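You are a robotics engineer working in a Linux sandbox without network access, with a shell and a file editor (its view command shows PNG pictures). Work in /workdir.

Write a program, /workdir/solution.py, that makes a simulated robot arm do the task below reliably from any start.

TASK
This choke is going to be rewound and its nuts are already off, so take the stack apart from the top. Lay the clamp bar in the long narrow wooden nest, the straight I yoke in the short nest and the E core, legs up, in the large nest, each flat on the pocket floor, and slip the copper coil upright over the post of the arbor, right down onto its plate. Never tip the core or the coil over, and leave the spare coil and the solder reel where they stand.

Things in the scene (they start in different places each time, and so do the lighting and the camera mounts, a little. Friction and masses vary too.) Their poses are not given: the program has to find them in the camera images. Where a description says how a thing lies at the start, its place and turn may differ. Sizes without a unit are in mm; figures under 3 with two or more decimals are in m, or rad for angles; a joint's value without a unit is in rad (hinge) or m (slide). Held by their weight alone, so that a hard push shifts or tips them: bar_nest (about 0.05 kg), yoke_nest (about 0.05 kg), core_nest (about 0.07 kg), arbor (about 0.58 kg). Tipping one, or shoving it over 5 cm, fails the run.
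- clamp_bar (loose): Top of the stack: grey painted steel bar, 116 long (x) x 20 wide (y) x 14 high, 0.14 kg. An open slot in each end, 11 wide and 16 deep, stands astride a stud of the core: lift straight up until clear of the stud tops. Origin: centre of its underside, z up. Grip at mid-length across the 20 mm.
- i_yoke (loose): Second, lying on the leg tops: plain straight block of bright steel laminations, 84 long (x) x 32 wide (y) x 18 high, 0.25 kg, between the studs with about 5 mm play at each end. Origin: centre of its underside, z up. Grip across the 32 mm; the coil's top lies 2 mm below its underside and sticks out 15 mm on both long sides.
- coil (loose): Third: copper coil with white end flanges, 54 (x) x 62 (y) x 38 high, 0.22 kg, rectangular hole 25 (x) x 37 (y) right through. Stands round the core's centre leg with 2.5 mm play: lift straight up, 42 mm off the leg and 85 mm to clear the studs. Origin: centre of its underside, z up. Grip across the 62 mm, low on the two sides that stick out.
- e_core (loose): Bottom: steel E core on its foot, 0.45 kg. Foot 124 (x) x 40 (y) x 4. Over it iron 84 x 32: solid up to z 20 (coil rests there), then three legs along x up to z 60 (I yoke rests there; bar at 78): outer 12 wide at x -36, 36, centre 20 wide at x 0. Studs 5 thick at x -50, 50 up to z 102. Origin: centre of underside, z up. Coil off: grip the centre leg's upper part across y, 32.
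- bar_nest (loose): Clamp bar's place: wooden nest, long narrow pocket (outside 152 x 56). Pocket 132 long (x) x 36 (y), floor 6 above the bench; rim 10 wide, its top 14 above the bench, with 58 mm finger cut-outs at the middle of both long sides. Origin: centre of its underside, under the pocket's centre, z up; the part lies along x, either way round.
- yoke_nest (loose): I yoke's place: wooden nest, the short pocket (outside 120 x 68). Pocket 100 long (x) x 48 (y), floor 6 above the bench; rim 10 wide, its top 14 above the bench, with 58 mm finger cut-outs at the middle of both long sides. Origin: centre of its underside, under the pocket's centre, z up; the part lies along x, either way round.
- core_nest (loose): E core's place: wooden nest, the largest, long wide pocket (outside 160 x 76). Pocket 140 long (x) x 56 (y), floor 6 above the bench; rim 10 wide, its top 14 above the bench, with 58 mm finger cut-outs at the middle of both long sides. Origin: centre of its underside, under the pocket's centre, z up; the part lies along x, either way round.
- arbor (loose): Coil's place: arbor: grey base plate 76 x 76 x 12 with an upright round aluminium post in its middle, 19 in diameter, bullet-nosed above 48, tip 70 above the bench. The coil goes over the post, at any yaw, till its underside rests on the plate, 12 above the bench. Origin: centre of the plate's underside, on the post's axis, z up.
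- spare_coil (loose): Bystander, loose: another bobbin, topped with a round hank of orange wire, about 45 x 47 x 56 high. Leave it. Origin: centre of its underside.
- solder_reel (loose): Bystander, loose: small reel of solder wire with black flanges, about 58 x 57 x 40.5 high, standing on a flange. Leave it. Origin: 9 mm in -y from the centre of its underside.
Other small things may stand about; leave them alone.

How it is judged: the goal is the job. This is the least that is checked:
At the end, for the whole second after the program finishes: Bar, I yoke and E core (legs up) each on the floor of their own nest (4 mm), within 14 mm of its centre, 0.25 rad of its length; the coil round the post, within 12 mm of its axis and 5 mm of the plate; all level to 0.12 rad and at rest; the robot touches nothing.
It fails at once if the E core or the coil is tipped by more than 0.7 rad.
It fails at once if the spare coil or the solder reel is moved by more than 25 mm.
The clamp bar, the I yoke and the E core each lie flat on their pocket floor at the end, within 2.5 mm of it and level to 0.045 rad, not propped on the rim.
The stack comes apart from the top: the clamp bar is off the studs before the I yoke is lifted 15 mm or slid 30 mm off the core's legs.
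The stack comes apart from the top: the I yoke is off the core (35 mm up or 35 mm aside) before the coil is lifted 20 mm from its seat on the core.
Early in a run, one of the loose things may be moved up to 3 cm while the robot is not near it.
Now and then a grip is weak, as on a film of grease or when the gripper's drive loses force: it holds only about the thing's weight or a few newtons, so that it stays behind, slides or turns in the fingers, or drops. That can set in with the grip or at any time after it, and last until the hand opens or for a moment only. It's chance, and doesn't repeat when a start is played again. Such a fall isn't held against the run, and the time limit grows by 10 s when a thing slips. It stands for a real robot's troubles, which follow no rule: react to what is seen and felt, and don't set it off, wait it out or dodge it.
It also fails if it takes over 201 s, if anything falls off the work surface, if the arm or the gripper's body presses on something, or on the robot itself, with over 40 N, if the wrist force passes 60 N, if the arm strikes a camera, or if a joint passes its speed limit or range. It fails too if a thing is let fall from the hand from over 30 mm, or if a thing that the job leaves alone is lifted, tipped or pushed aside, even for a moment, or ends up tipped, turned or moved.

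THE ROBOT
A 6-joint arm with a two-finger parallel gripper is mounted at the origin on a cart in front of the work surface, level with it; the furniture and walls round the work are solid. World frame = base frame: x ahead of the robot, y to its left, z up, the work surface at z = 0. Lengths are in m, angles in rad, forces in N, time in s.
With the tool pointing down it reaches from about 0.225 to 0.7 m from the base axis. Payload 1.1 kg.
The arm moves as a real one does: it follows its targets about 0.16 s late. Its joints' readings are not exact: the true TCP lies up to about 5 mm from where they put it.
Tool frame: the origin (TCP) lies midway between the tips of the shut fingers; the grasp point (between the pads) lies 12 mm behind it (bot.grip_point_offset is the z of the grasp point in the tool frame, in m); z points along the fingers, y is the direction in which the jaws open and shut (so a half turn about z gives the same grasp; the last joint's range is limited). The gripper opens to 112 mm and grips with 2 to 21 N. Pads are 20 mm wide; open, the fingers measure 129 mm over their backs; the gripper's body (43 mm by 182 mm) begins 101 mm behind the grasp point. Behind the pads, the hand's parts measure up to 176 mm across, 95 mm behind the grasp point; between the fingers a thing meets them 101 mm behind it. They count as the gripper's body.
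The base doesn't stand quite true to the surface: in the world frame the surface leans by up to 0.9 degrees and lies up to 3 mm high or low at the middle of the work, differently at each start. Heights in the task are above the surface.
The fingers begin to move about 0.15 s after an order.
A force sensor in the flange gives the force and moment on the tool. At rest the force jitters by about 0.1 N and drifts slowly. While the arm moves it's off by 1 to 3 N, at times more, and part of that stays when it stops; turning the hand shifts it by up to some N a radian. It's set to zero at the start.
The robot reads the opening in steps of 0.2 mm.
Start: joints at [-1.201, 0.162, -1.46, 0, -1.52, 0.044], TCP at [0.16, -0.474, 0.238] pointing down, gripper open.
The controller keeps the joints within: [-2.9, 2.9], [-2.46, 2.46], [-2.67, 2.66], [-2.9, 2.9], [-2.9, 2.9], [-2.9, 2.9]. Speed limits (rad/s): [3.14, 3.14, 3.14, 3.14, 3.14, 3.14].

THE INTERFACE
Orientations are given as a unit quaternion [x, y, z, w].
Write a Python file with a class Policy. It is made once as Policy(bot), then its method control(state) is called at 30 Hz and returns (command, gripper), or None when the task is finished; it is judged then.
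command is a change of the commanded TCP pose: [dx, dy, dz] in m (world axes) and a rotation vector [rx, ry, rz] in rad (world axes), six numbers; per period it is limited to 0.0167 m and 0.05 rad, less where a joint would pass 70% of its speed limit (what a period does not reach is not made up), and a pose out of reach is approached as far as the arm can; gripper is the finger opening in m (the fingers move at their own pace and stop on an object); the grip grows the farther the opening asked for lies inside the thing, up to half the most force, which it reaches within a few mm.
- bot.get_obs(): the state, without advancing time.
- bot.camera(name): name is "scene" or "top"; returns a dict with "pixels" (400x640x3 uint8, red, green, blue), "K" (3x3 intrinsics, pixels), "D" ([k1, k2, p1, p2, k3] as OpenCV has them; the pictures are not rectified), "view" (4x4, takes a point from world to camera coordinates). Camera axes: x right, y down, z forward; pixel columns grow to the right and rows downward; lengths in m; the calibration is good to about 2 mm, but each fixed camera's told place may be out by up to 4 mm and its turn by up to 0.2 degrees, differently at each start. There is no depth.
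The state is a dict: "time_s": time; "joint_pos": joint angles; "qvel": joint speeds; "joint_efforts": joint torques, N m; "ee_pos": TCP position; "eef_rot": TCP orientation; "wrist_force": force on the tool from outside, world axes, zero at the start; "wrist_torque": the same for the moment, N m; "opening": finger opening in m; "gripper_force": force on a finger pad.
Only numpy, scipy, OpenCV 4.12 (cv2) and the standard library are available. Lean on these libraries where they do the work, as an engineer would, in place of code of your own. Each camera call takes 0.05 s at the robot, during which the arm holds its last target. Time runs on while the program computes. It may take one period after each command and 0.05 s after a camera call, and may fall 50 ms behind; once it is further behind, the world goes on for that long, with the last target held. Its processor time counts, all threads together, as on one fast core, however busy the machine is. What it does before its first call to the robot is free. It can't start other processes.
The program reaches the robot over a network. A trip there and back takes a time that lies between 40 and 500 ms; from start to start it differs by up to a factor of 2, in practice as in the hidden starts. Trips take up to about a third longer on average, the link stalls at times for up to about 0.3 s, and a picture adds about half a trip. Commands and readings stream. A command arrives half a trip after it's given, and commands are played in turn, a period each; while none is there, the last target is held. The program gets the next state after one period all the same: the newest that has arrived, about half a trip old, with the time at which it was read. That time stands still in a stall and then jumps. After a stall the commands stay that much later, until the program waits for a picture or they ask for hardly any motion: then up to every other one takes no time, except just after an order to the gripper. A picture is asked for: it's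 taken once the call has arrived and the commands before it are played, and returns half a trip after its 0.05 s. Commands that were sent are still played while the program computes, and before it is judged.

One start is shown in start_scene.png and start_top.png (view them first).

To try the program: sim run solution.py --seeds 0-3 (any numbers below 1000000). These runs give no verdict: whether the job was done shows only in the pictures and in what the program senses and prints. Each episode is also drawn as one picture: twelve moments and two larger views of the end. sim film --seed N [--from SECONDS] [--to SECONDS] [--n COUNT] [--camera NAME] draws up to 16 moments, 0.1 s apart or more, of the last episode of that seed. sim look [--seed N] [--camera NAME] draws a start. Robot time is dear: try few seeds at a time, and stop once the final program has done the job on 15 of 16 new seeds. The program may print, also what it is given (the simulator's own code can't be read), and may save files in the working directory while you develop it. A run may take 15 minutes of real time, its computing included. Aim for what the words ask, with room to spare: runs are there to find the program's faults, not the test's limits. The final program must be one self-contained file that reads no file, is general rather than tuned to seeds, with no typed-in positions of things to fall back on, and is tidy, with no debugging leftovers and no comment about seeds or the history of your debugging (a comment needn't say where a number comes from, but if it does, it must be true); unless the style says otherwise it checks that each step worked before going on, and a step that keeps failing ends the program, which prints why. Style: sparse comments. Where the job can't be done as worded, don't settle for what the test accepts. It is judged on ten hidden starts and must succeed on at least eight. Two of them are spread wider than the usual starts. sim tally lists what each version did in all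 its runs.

```bash
cd /workdir; ls -la; sim --help; nproc; python3 -c "import cv2,scipy,numpy;print(cv2.__version__,scipy.__version__,numpy.__version__)"
```

View /workdir/start_scene.png

View /workdir/start_top.png

```text
total 756
drwxr-xr-x  3 agent agent   4096 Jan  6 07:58 .
drwxr-xr-x 23 root  root    4096 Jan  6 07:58 ..
drwxr-xr-x  2 agent agent   4096 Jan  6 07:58 pics
-rw-r--r--  1 agent agent 358199 Jan  1  1970 start_scene.png
-rw-r--r--  1 agent agent 397755 Jan  1  1970 start_top.png
usage: sim [-h] {run,look,film,tally} ...

positional arguments:
  {run,look,film,tally}

options:
  -h, --help            show this help message and exit
4
4.12.0 1.16.1 2.3.5
```

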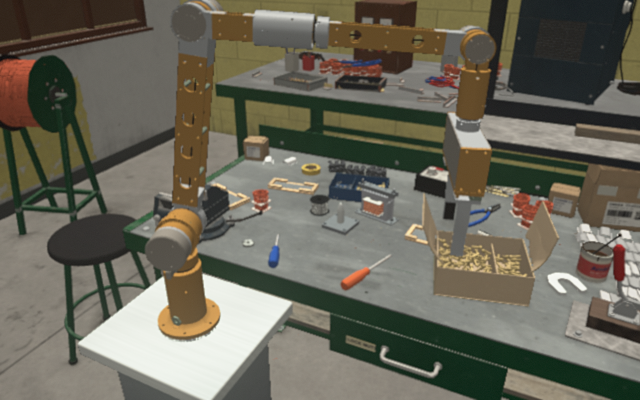

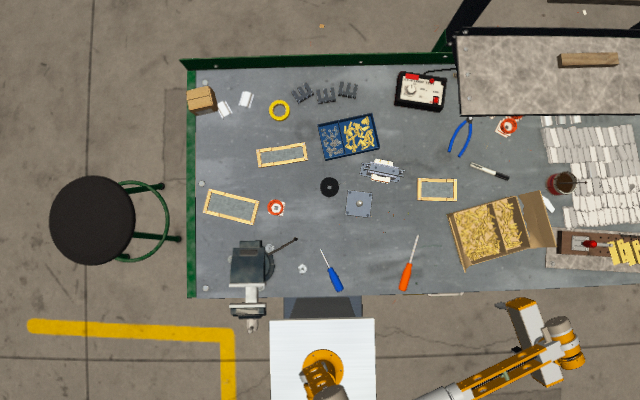

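```bash
cd /workdir; for c in run look film tally; do sim $c --help; done; ls pics; python3 -c "
import cv2
a=cv2.imread('start_top.png');print(a.shape)
cv2.imwrite('/tmp/a.png',cv2.resize(a[110:260,190:480],None,fx=5,fy=5,interpolation=cv2.INTER_CUBIC))
a=cv2.imread('start_scene.png')
cv2.imwrite('/tmp/b.png',cv2.resize(a[140:290,190:480],None,fx=5,fy=5,interpolation=cv2.INTER_CUBIC))
"; python3 -c "import matplotlib"
```

View /tmp/a.png

View /tmp/b.png

```text
usage: sim run [-h] [--seeds SEEDS] [--film] program

positional arguments:
  program

options:
  -h, --help     show this help message and exit
  --seeds SEEDS
  --film
usage: sim look [-h] [--seed SEED] [--camera CAMERA]

options:
  -h, --help       show this help message and exit
  --seed SEED
  --camera CAMERA
usage: sim film [-h] [--seed SEED] [--from START] [--to STOP] [--n N]
                [--camera CAMERA]

options:
  -h, --help       show this help message and exit
  --seed SEED
  --from START
  --to STOP
  --n N
  --camera CAMERA
usage: sim tally [-h] [program]

positional arguments:
  program

options:
  -h, --help  show this help message and exit
(400, 640, 3)
Traceback (most recent call last):
  File "<string>", line 1, in <module>
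    import matplotlib
ModuleNotFoundError: No module named 'matplotlib'
```

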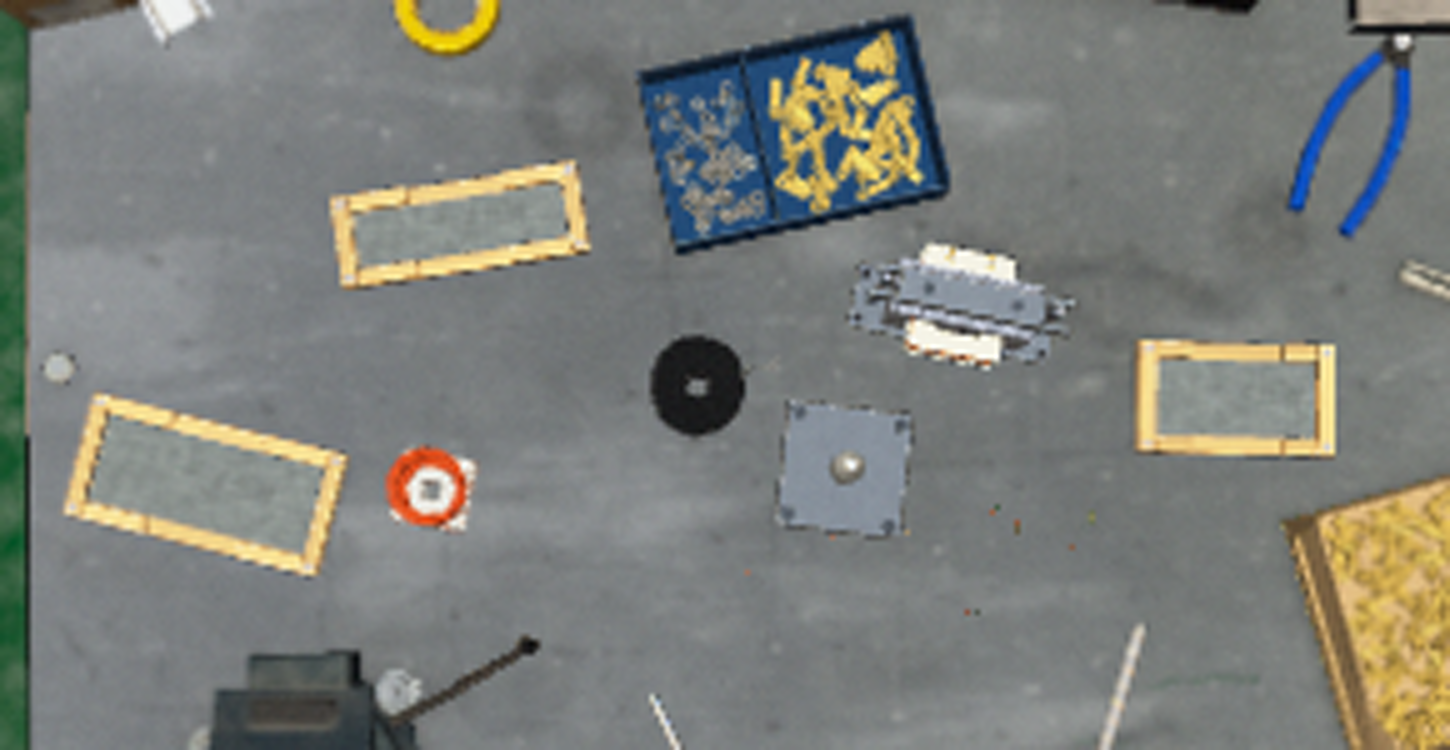

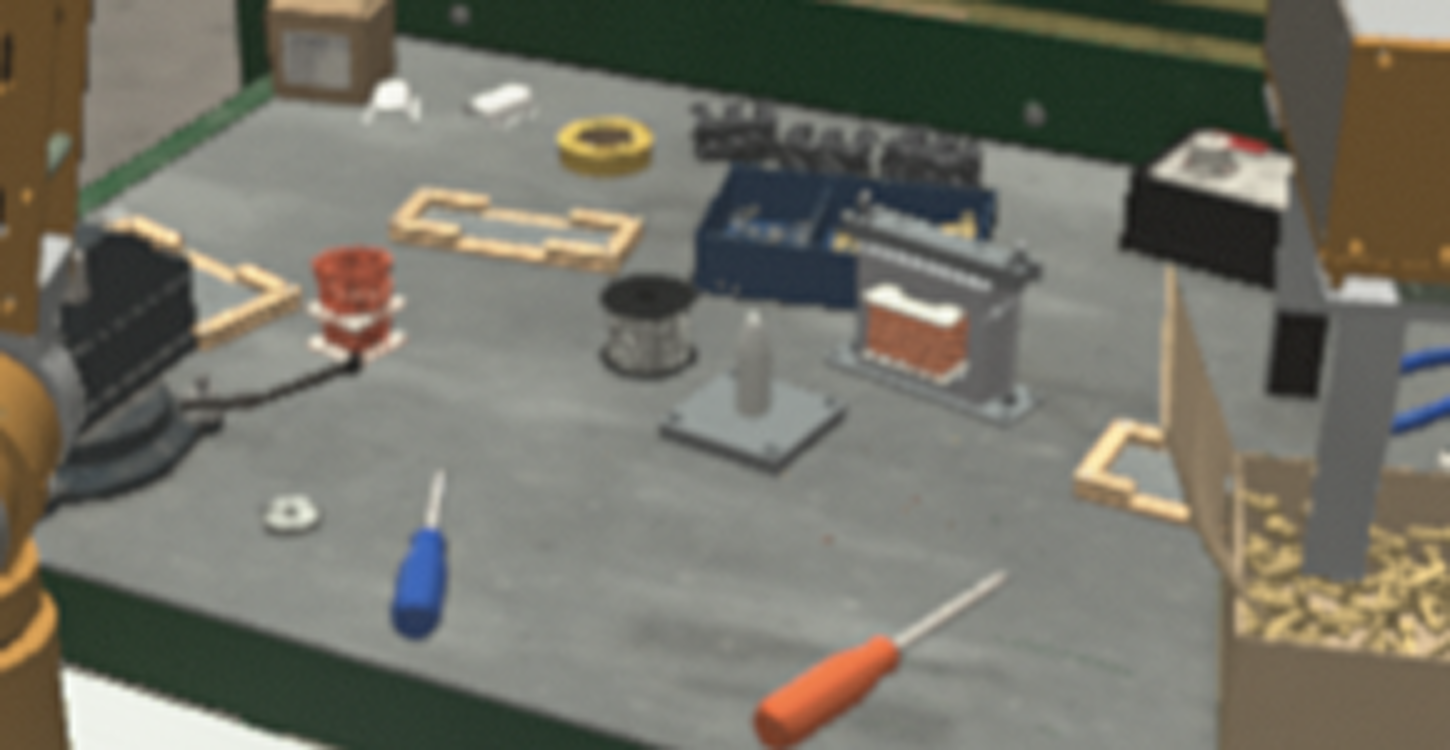

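```bash
cd /workdir; mkdir -p data; cat > cap.py <<'E'
import numpy as np, pickle, time, os
class Policy:
    def __init__(s,bot):
        s.bot=bot; s.n=0
        print([a for a in dir(bot) if not a.startswith('_')], bot.grip_point_offset)
    def control(s,st):
        d={'st':st}
        for c in('top','scene'):
            d[c]=[s.bot.camera(c) for i in range(2)]
            print(s.bot.get_obs()['time_s'])
        np.set_printoptions(precision=4,suppress=True)
        for c in('top','scene'):
            k=d[c][0]; print(c,k['K'],k['D'],np.linalg.inv(k['view']))
        print(st)
        pickle.dump(d,open('data/cap_%d.pkl'%(time.time()*1000),'wb'))
        return None
E
time sim run cap.py --seeds 0-1; ls data pics; sim look --seed 2 --camera top
```

```text
seed 0: ran (2.65 s)
  peaks (forces smoothed over 0.04 s; joint_speed as a share of its limit): {'wrist_N': 0.03, 'joint_speed': 0.0}
  printed:
    ['IKError', 'camera', 'get_obs', 'grip_point_offset'] -0.0115
    0.5833
    1.2583
    top [[458.8213   0.     320.5939]
     [  0.     458.8213 188.4943]
     [  0.       0.       1.    ]] [-0.0953  0.      0.      0.      0.    ] [[ 0.0041 -0.9973  0.0729  0.4359]
     [-1.     -0.0036  0.0068 -0.0172]
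     [-0.0066 -0.0729 -0.9973  1.3889]
     [ 0.      0.      0.      1.    ]]
    scene [[501.1186   0.     312.162 ]
     [  0.     501.1186 194.9931]
     [  0.       0.       1.    ]] [-0.0305  0.      0.      0.      0.    ] [[ 0.4194 -0.4056  0.8121 -0.6238]
     [-0.9071 -0.1518  0.3926 -0.5868]
     [-0.0359 -0.9014 -0.4316  0.6757]
     [ 0.      0.      0.      1.    ]]
    {'time_s': 0.0, 'joint_pos': array([-1.1987,  0.1615, -1.46  ,  0.0029, -1.5224,  0.0439]), 'qvel': array([-0.0004, -0.0005, -0.0003, -0.0009, -0.0097,  0.    ]), 'joint_efforts': array([ -0.0198, -11.8704,   9.0505,  -0.4617,  -0.1014,   0.0063]), 'ee_pos': array([ 0.1618, -0.4723,  0.2383]), 'eef_rot': array([ 0.8131, -0.5821, -0.0002, -0.0018]), 'wrist_force': array([0., 0., 0.]), 'wrist_torque': array([-0.0001, -0.0009,  0.0006]), 'gripper_force': 0.0, 'opening': 0.11162799999999999}
seed 1: ran (2.97 s)
  peaks (forces smoothed over 0.04 s; joint_speed as a share of its limit): {'wrist_N': 0.14, 'joint_speed': 0.0}
  printed:
    ['IKError', 'camera', 'get_obs', 'grip_point_offset'] -0.0115
    0.7167
    1.55
    top [[458.8213   0.     320.5939]
     [  0.     458.8213 188.4943]
     [  0.       0.       1.    ]] [-0.0953  0.      0.      0.      0.    ] [[-0.0193 -0.9992  0.036   0.455 ]
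     [-0.9998  0.019  -0.0087 -0.0159]
     [ 0.008  -0.0362 -0.9993  1.384 ]
     [ 0.      0.      0.      1.    ]]
    scene [[501.1186   0.     312.162 ]
     [  0.     501.1186 194.9931]
     [  0.       0.       1.    ]] [-0.0305  0.      0.      0.      0.    ] [[ 0.4311 -0.4028  0.8074 -0.6001]
     [-0.9023 -0.184   0.3899 -0.5628]
     [-0.0085 -0.8966 -0.4428  0.6962]
     [ 0.      0.      0.      1.    ]]
    {'time_s': 0.0, 'joint_pos': array([-1.2037,  0.1615, -1.4665,  0.0029, -1.5172,  0.044 ]), 'qvel': array([ 0.0029, -0.0003, -0.0015,  0.0004,  0.0012, -0.0001]), 'joint_efforts': array([  0.1522, -11.9373,   7.718 ,  -0.4412,  -0.0072,   0.0146]), 'ee_pos': array([ 0.1592, -0.4726,  0.2355]), 'eef_rot': array([ 0.8116, -0.5842, -0.0007, -0.0022]), 'wrist_force': array([0., 0., 0.]), 'wrist_torque': array([0.0107, 0.0071, 0.004 ]), 'gripper_force': 0.0, 'opening': 0.11162799999999999}
2 run
data:
cap_1799222421825.pkl
cap_1799222421834.pkl

pics:
picture: /workdir/pics/look_1.png

real	0m10.165s
user	0m0.021s
sys	0m0.019s
```

```bash
cd /workdir; sed -i 's/^        print(\[a.*//; /print(c,k/s/print.*/pass/; s/^        print(st)//' cap.py; rm data/*; for i in $(seq 0 15); do sim run cap.py --seeds $i >/dev/null; mv data/cap_*.pkl data/s$i.pkl; done; python3 -c "
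import cv2,pickle,numpy as np
for c,sl in(('top',np.s_[60:320,160:540]),('scene',np.s_[90:350,160:540])):
  im=[pickle.load(open(f'data/s{i}.pkl','rb'))[c][0]['pixels'][sl][...,::-1] for i in range(16)]
  cv2.imwrite(f'/tmp/{c}.png',cv2.resize(np.vstack([np.hstack(im[i*4:i*4+4]) for i in range(4)]),None,fx=1.3,fy=1.3,interpolation=cv2.INTER_CUBIC))
"; ls pics
```

View /tmp/top.png

View /tmp/scene.png

```text
look_1.png
```

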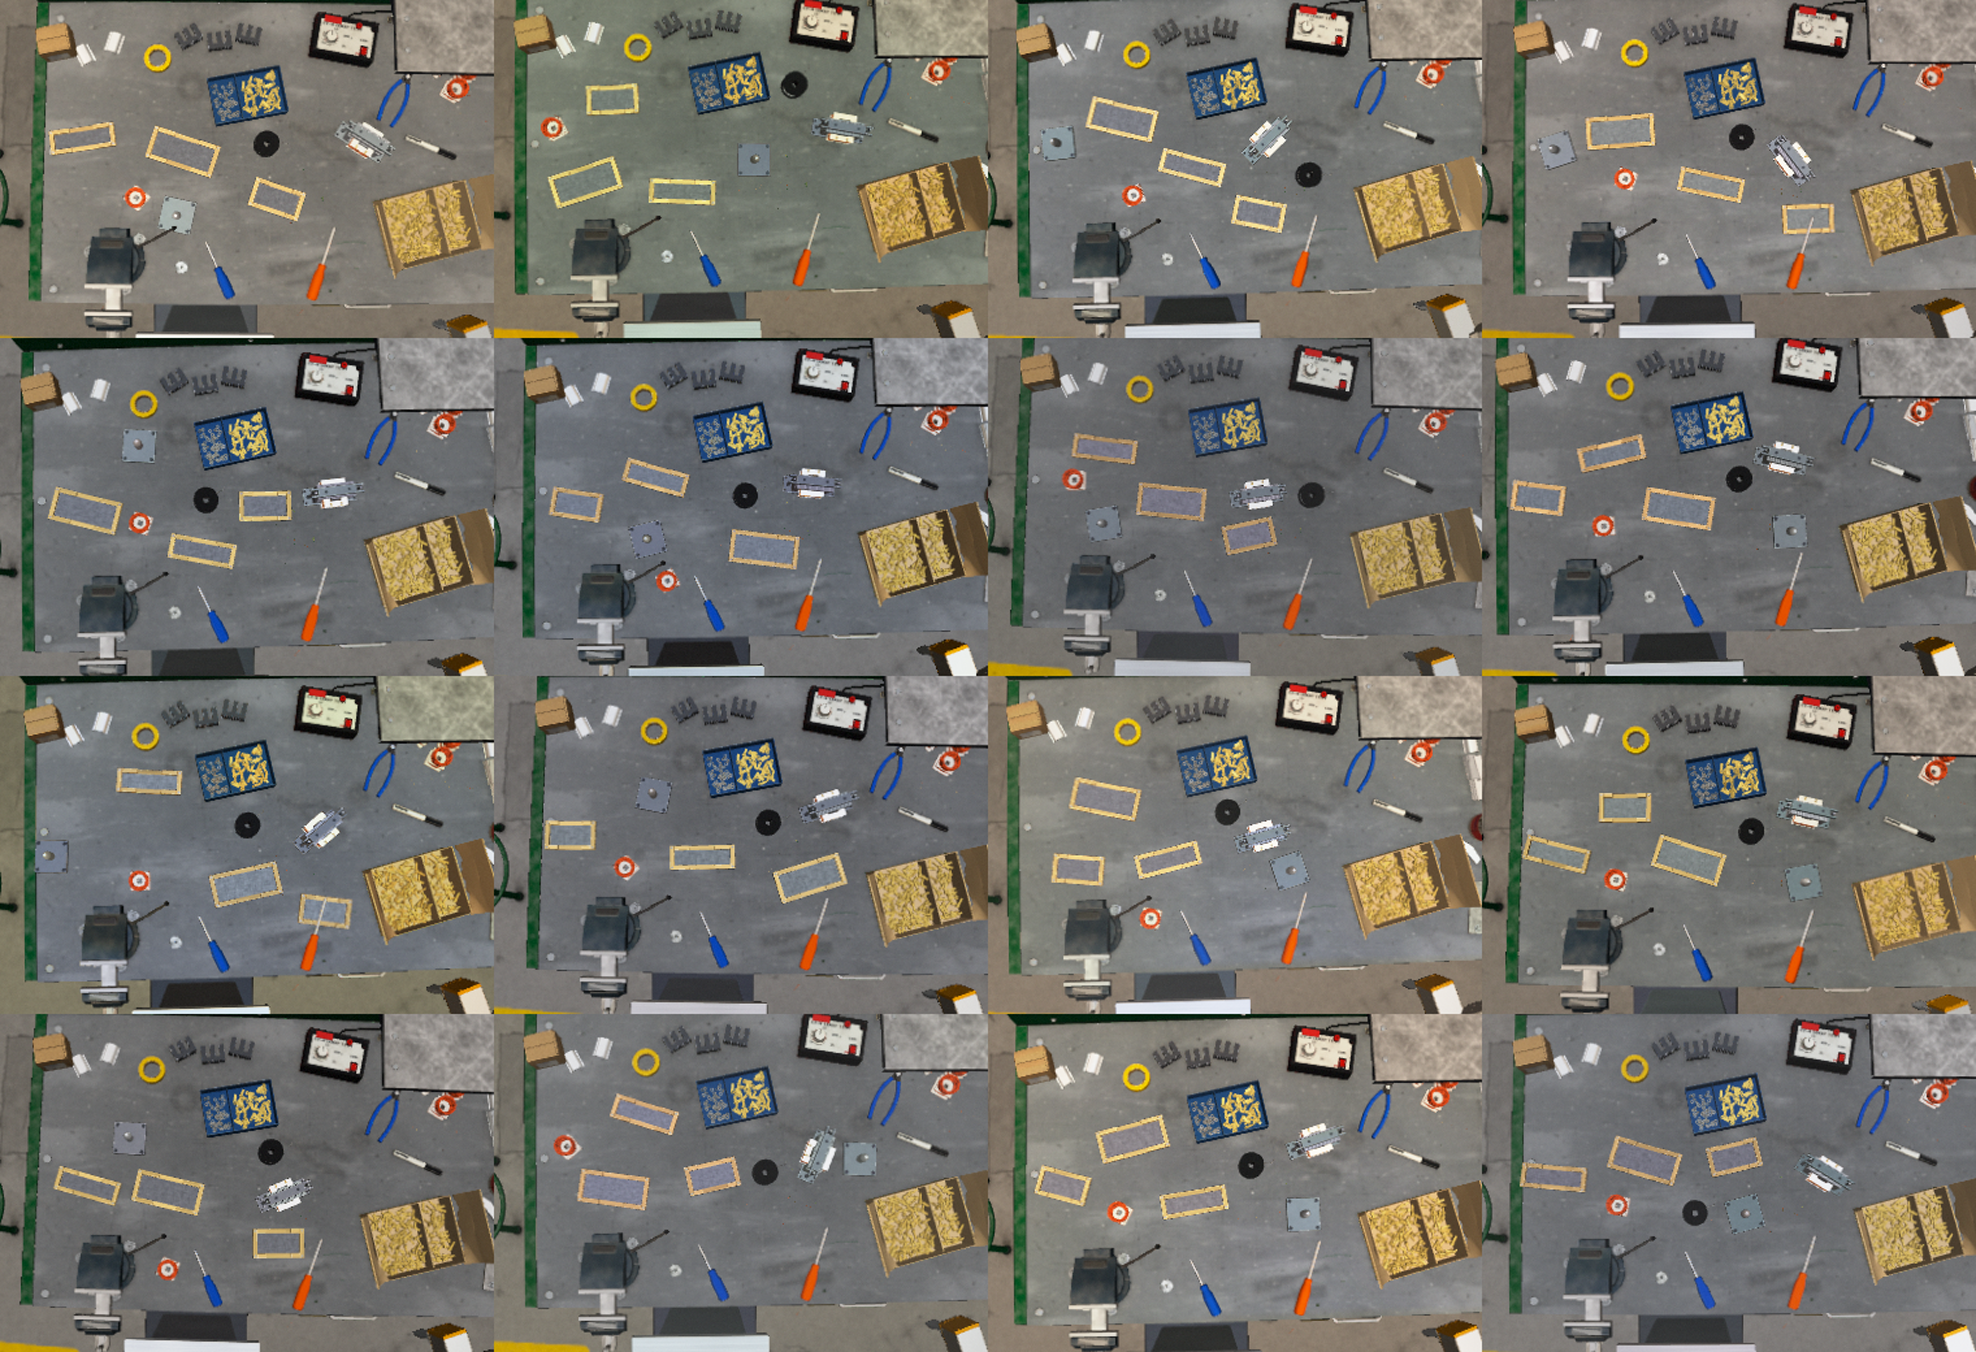

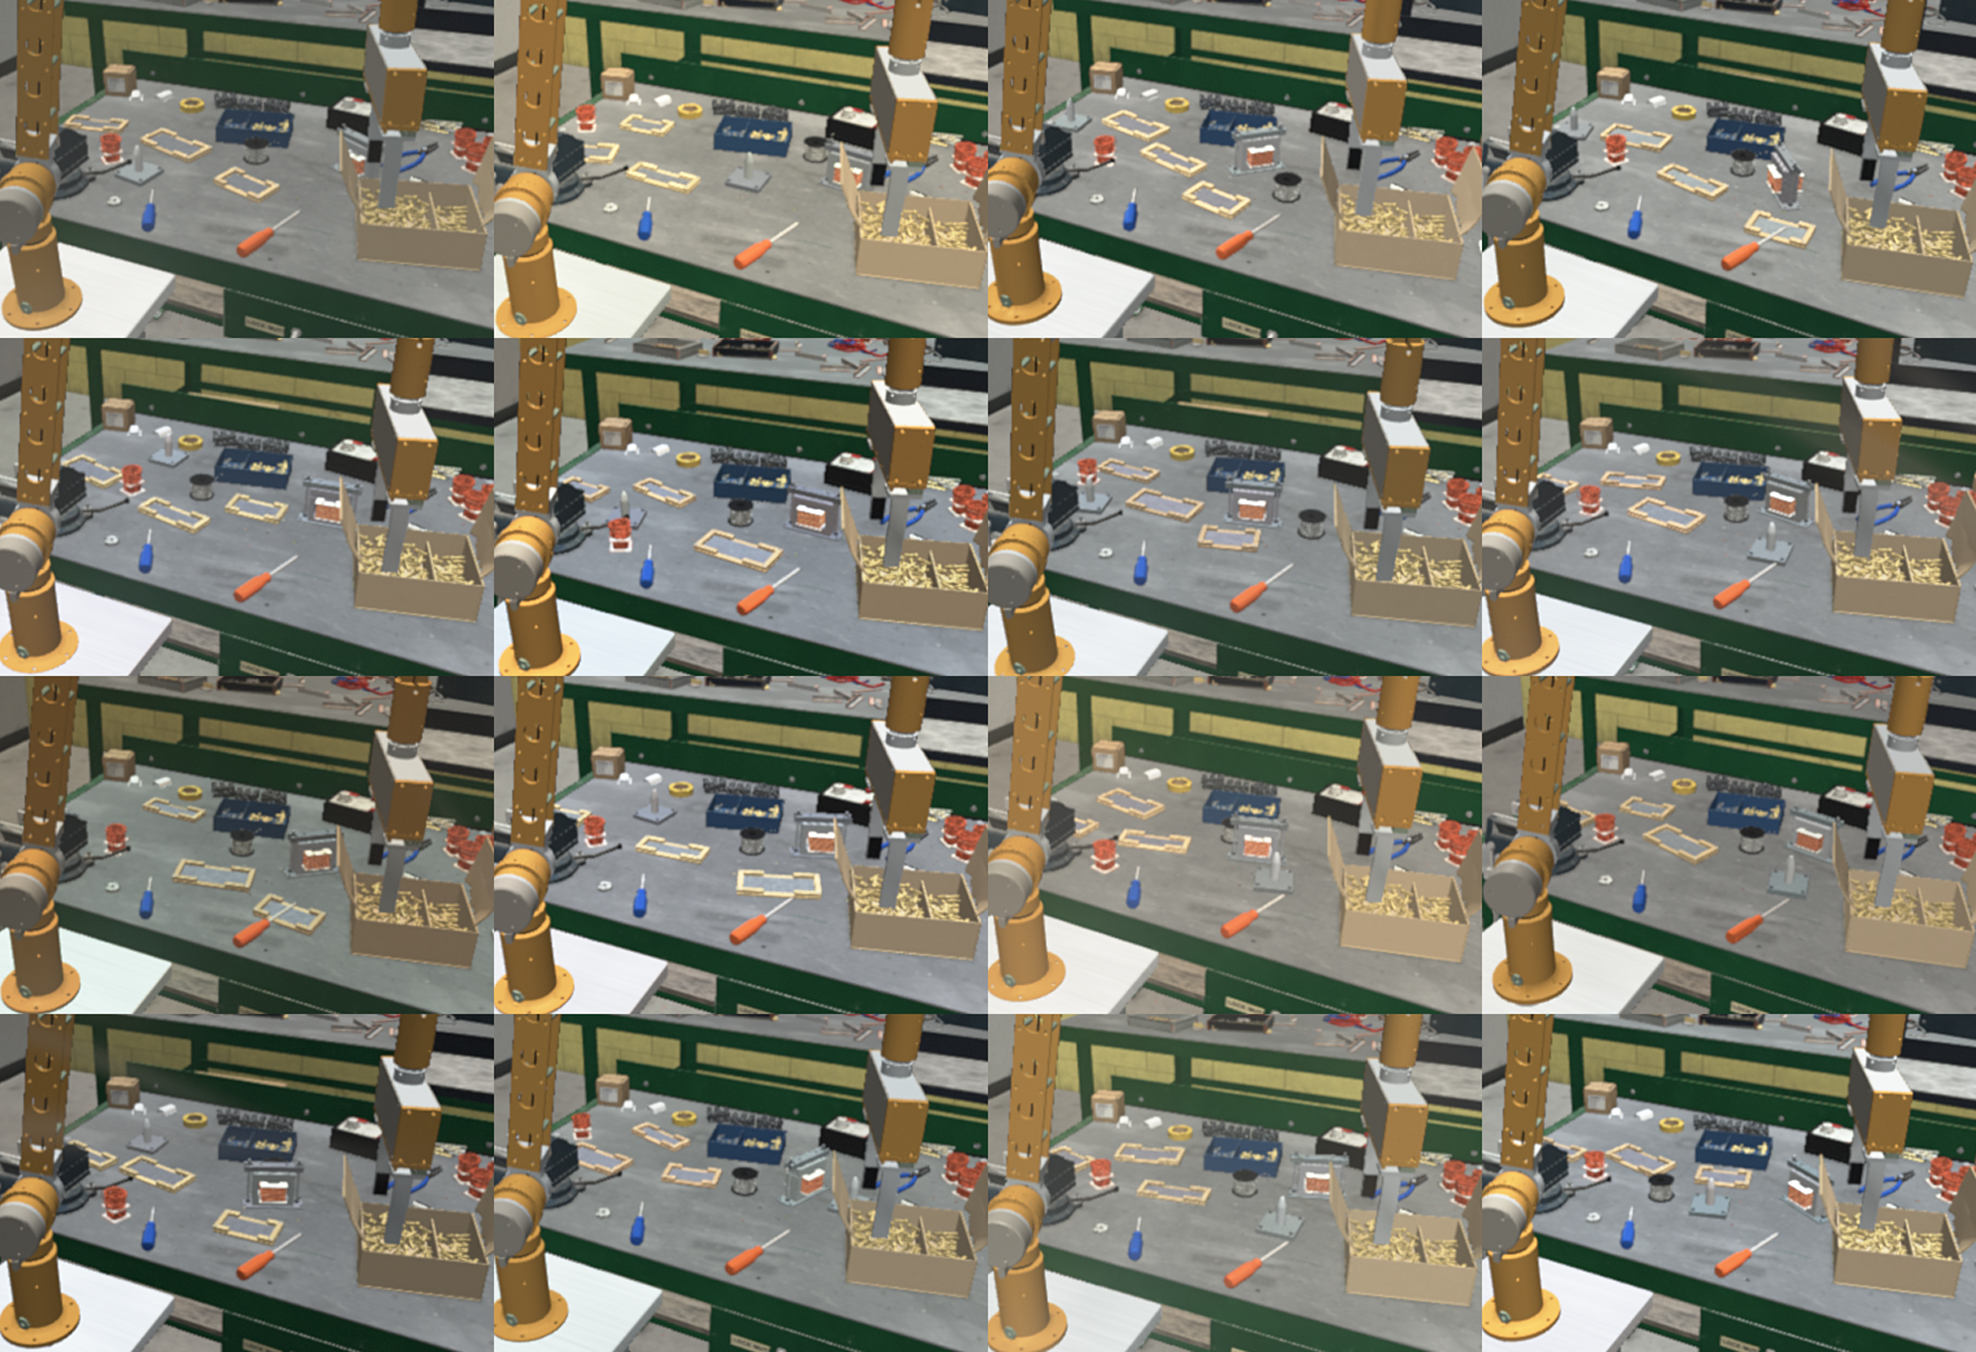

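```bash
cd /workdir; cat > cap2.py <<'E'
import numpy as np, pickle, time
from scipy.spatial.transform import Rotation as R
class Policy:
    def __init__(s,bot):
        s.bot=bot; s.g=s.run(); s.log=[]; s.pics=[]; s.grip=.05
    def control(s,st):
        s.st=st
        c=next(s.g,None)
        if c is None: return None
        s.log.append((st,s.p.copy()))
        return c,s.grip
    def move(s,p,yaw):
        p=np.array(p); r=R.from_euler('z',yaw)*R.from_euler('x',np.pi)
        d=p-s.p; w=(r*s.r.inv()).as_rotvec()
        n=int(30*max(.6,np.linalg.norm(d)/.2,np.linalg.norm(w)/.7))
        u=np.linspace(0,1,n+1); u=u**3*(10-15*u+6*u*u)
        for k in np.diff(u):
            s.p=s.p+d*k
            yield np.r_[d*k,w*k]
        s.r=r
        for i in range(30): yield np.zeros(6)
        pic={c:s.bot.camera(c) for c in('top','scene')}; pic['st']=s.bot.get_obs(); s.pics.append(pic)
        st=pic['st']
        print(round(st['time_s'],2),np.round((st['ee_pos']-p)*1e3,2),np.round((R.from_quat(st['eef_rot'])*r.inv()).as_rotvec(),4),st['joint_pos'].round(3),st['wrist_force'].round(2),st['wrist_torque'].round(3),st['opening'])
    def run(s):
        s.p=s.st['ee_pos'].copy(); s.r=R.from_quat(s.st['eef_rot'])
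        h=-np.pi/2
        for p,y,g in[((.3,-.2,.25),h,.05),((.5,-.15,.14),h,.05),((.5,-.15,.14),h+.8,.08),((.45,0,.13),h,.02),((.35,.1,.1),h,.062),((.45,.33,.1),h+.3,.032),((.6,.25,.1),h,.062),((.33,-.1,.12),h,.032),((.25,0,.25),h,.05)]:
            s.grip=g
            yield from s.move(p,y)
        pickle.dump((s.log,s.pics),open('data/hand.pkl','wb'))
E
time sim run cap2.py --seeds 0; mv data/hand.pkl data/hand0.pkl
cat > v.py <<'E'
import cv2,pickle,numpy as np
def proj(c,P):
    P=np.asarray(P,float);q=P@c['view'][:3,:3].T+c['view'][:3,3];u=q[...,:2]/q[...,2:]
    u=u*(1+c['D'][0]*(u*u).sum(-1,keepdims=True));return u*c['K'][[0,1],[0,1]]+c['K'][:2,2]
def crop(c,P,r,f):
    u=proj(c,P);return cv2.resize(cv2.getRectSubPix(np.ascontiguousarray(c['pixels'][...,::-1]),(2*r+1,2*r+1),(float(round(u[0])),float(round(u[1])))),None,fx=f,fy=f,interpolation=cv2.INTER_CUBIC)
def grid(im,n):
    im=im+[np.zeros_like(im[0])]*(-len(im)%n);return np.vstack([np.hstack(im[i:i+n]) for i in range(0,len(im),n)])
E
python3 -c "
from v import *
log,pics=pickle.load(open('data/hand0.pkl','rb'))
for c in('top','scene'): cv2.imwrite(f'/tmp/{c}.png',grid([crop(p[c],p['st']['ee_pos']+[0,0,.1],65,4) for p in pics],3))
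d=pickle.load(open('data/s0.pkl','rb'))
for c in('top','scene'): print((d[c][0]['pixels']*1.-d[c][1]['pixels']).std())
"
```

View /tmp/top.png

View /tmp/scene.png

```text
seed 0: stopped at 17.43 s: joint 4 passed its speed limit (17.43 s)
  peaks (forces smoothed over 0.04 s; joint_speed as a share of its limit): {'wrist_N': 59.39, 'joint_speed': 1.44}
  printed:
    3.08 [-1.71 -1.32  0.16] [-0.0024  0.0027 -0.0022] [-0.53  -0.207 -1.795 -0.003 -1.555  1.043] [ 3.45 -0.95 -0.8 ] [-0.027 -0.115 -0.002] 0.050032
    5.91 [-1.75 -1.4   0.12] [-0.0023  0.0028 -0.0023] [-0.251  0.256 -1.575 -0.003 -1.312  1.323] [ 2.52 -1.1  -0.56] [-0.028 -0.088 -0.002] 0.050032
    8.72 [-1.78 -1.48  0.15] [-0.0036  0.0002 -0.0025] [-0.251  0.254 -1.578 -0.004 -1.309  0.523] [-4.53  0.04 -0.29] [-0.004  0.161  0.025] 0.08000399999999999
    11.54 [-1.71 -1.33  0.24] [-0.0023  0.0025 -0.0023] [ 0.047  0.081 -1.801 -0.002 -1.262  1.621] [ 2.88 -1.07 -0.5 ] [-0.031 -0.103  0.01 ] 0.020059999999999998
    13.9 [-1.68 -1.45  0.19] [-0.0023  0.0026 -0.0025] [ 3.370e-01 -1.170e-01 -2.068e+00 -1.000e-03 -1.193e+00  1.911e+00] [ 2.94 -1.29 -0.04] [-0.036 -0.096 -0.003] 0.062068
    16.84 [-8.6280e+01 -1.9037e+02 -1.0000e-01] [-0.5169  0.2949  0.018 ] [ 0.618  0.382 -1.663 -0.244 -1.643  1.921] [-12.04 -60.03 -11.58] [-7.939  1.102  3.264] 0.032332
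seed 0 drawn, picture: /workdir/pics/film_19_0.png
1 run

real	0m26.660s
user	0m0.040s
sys	0m0.000s
mv: cannot stat 'data/hand.pkl': No such file or directory
Traceback (most recent call last):
  File "<string>", line 3, in <module>
    log,pics=pickle.load(open('data/hand0.pkl','rb'))
                         ~~~~^^^^^^^^^^^^^^^^^^^^^^^
FileNotFoundError: [Errno 2] No such file or directory: 'data/hand0.pkl'
```

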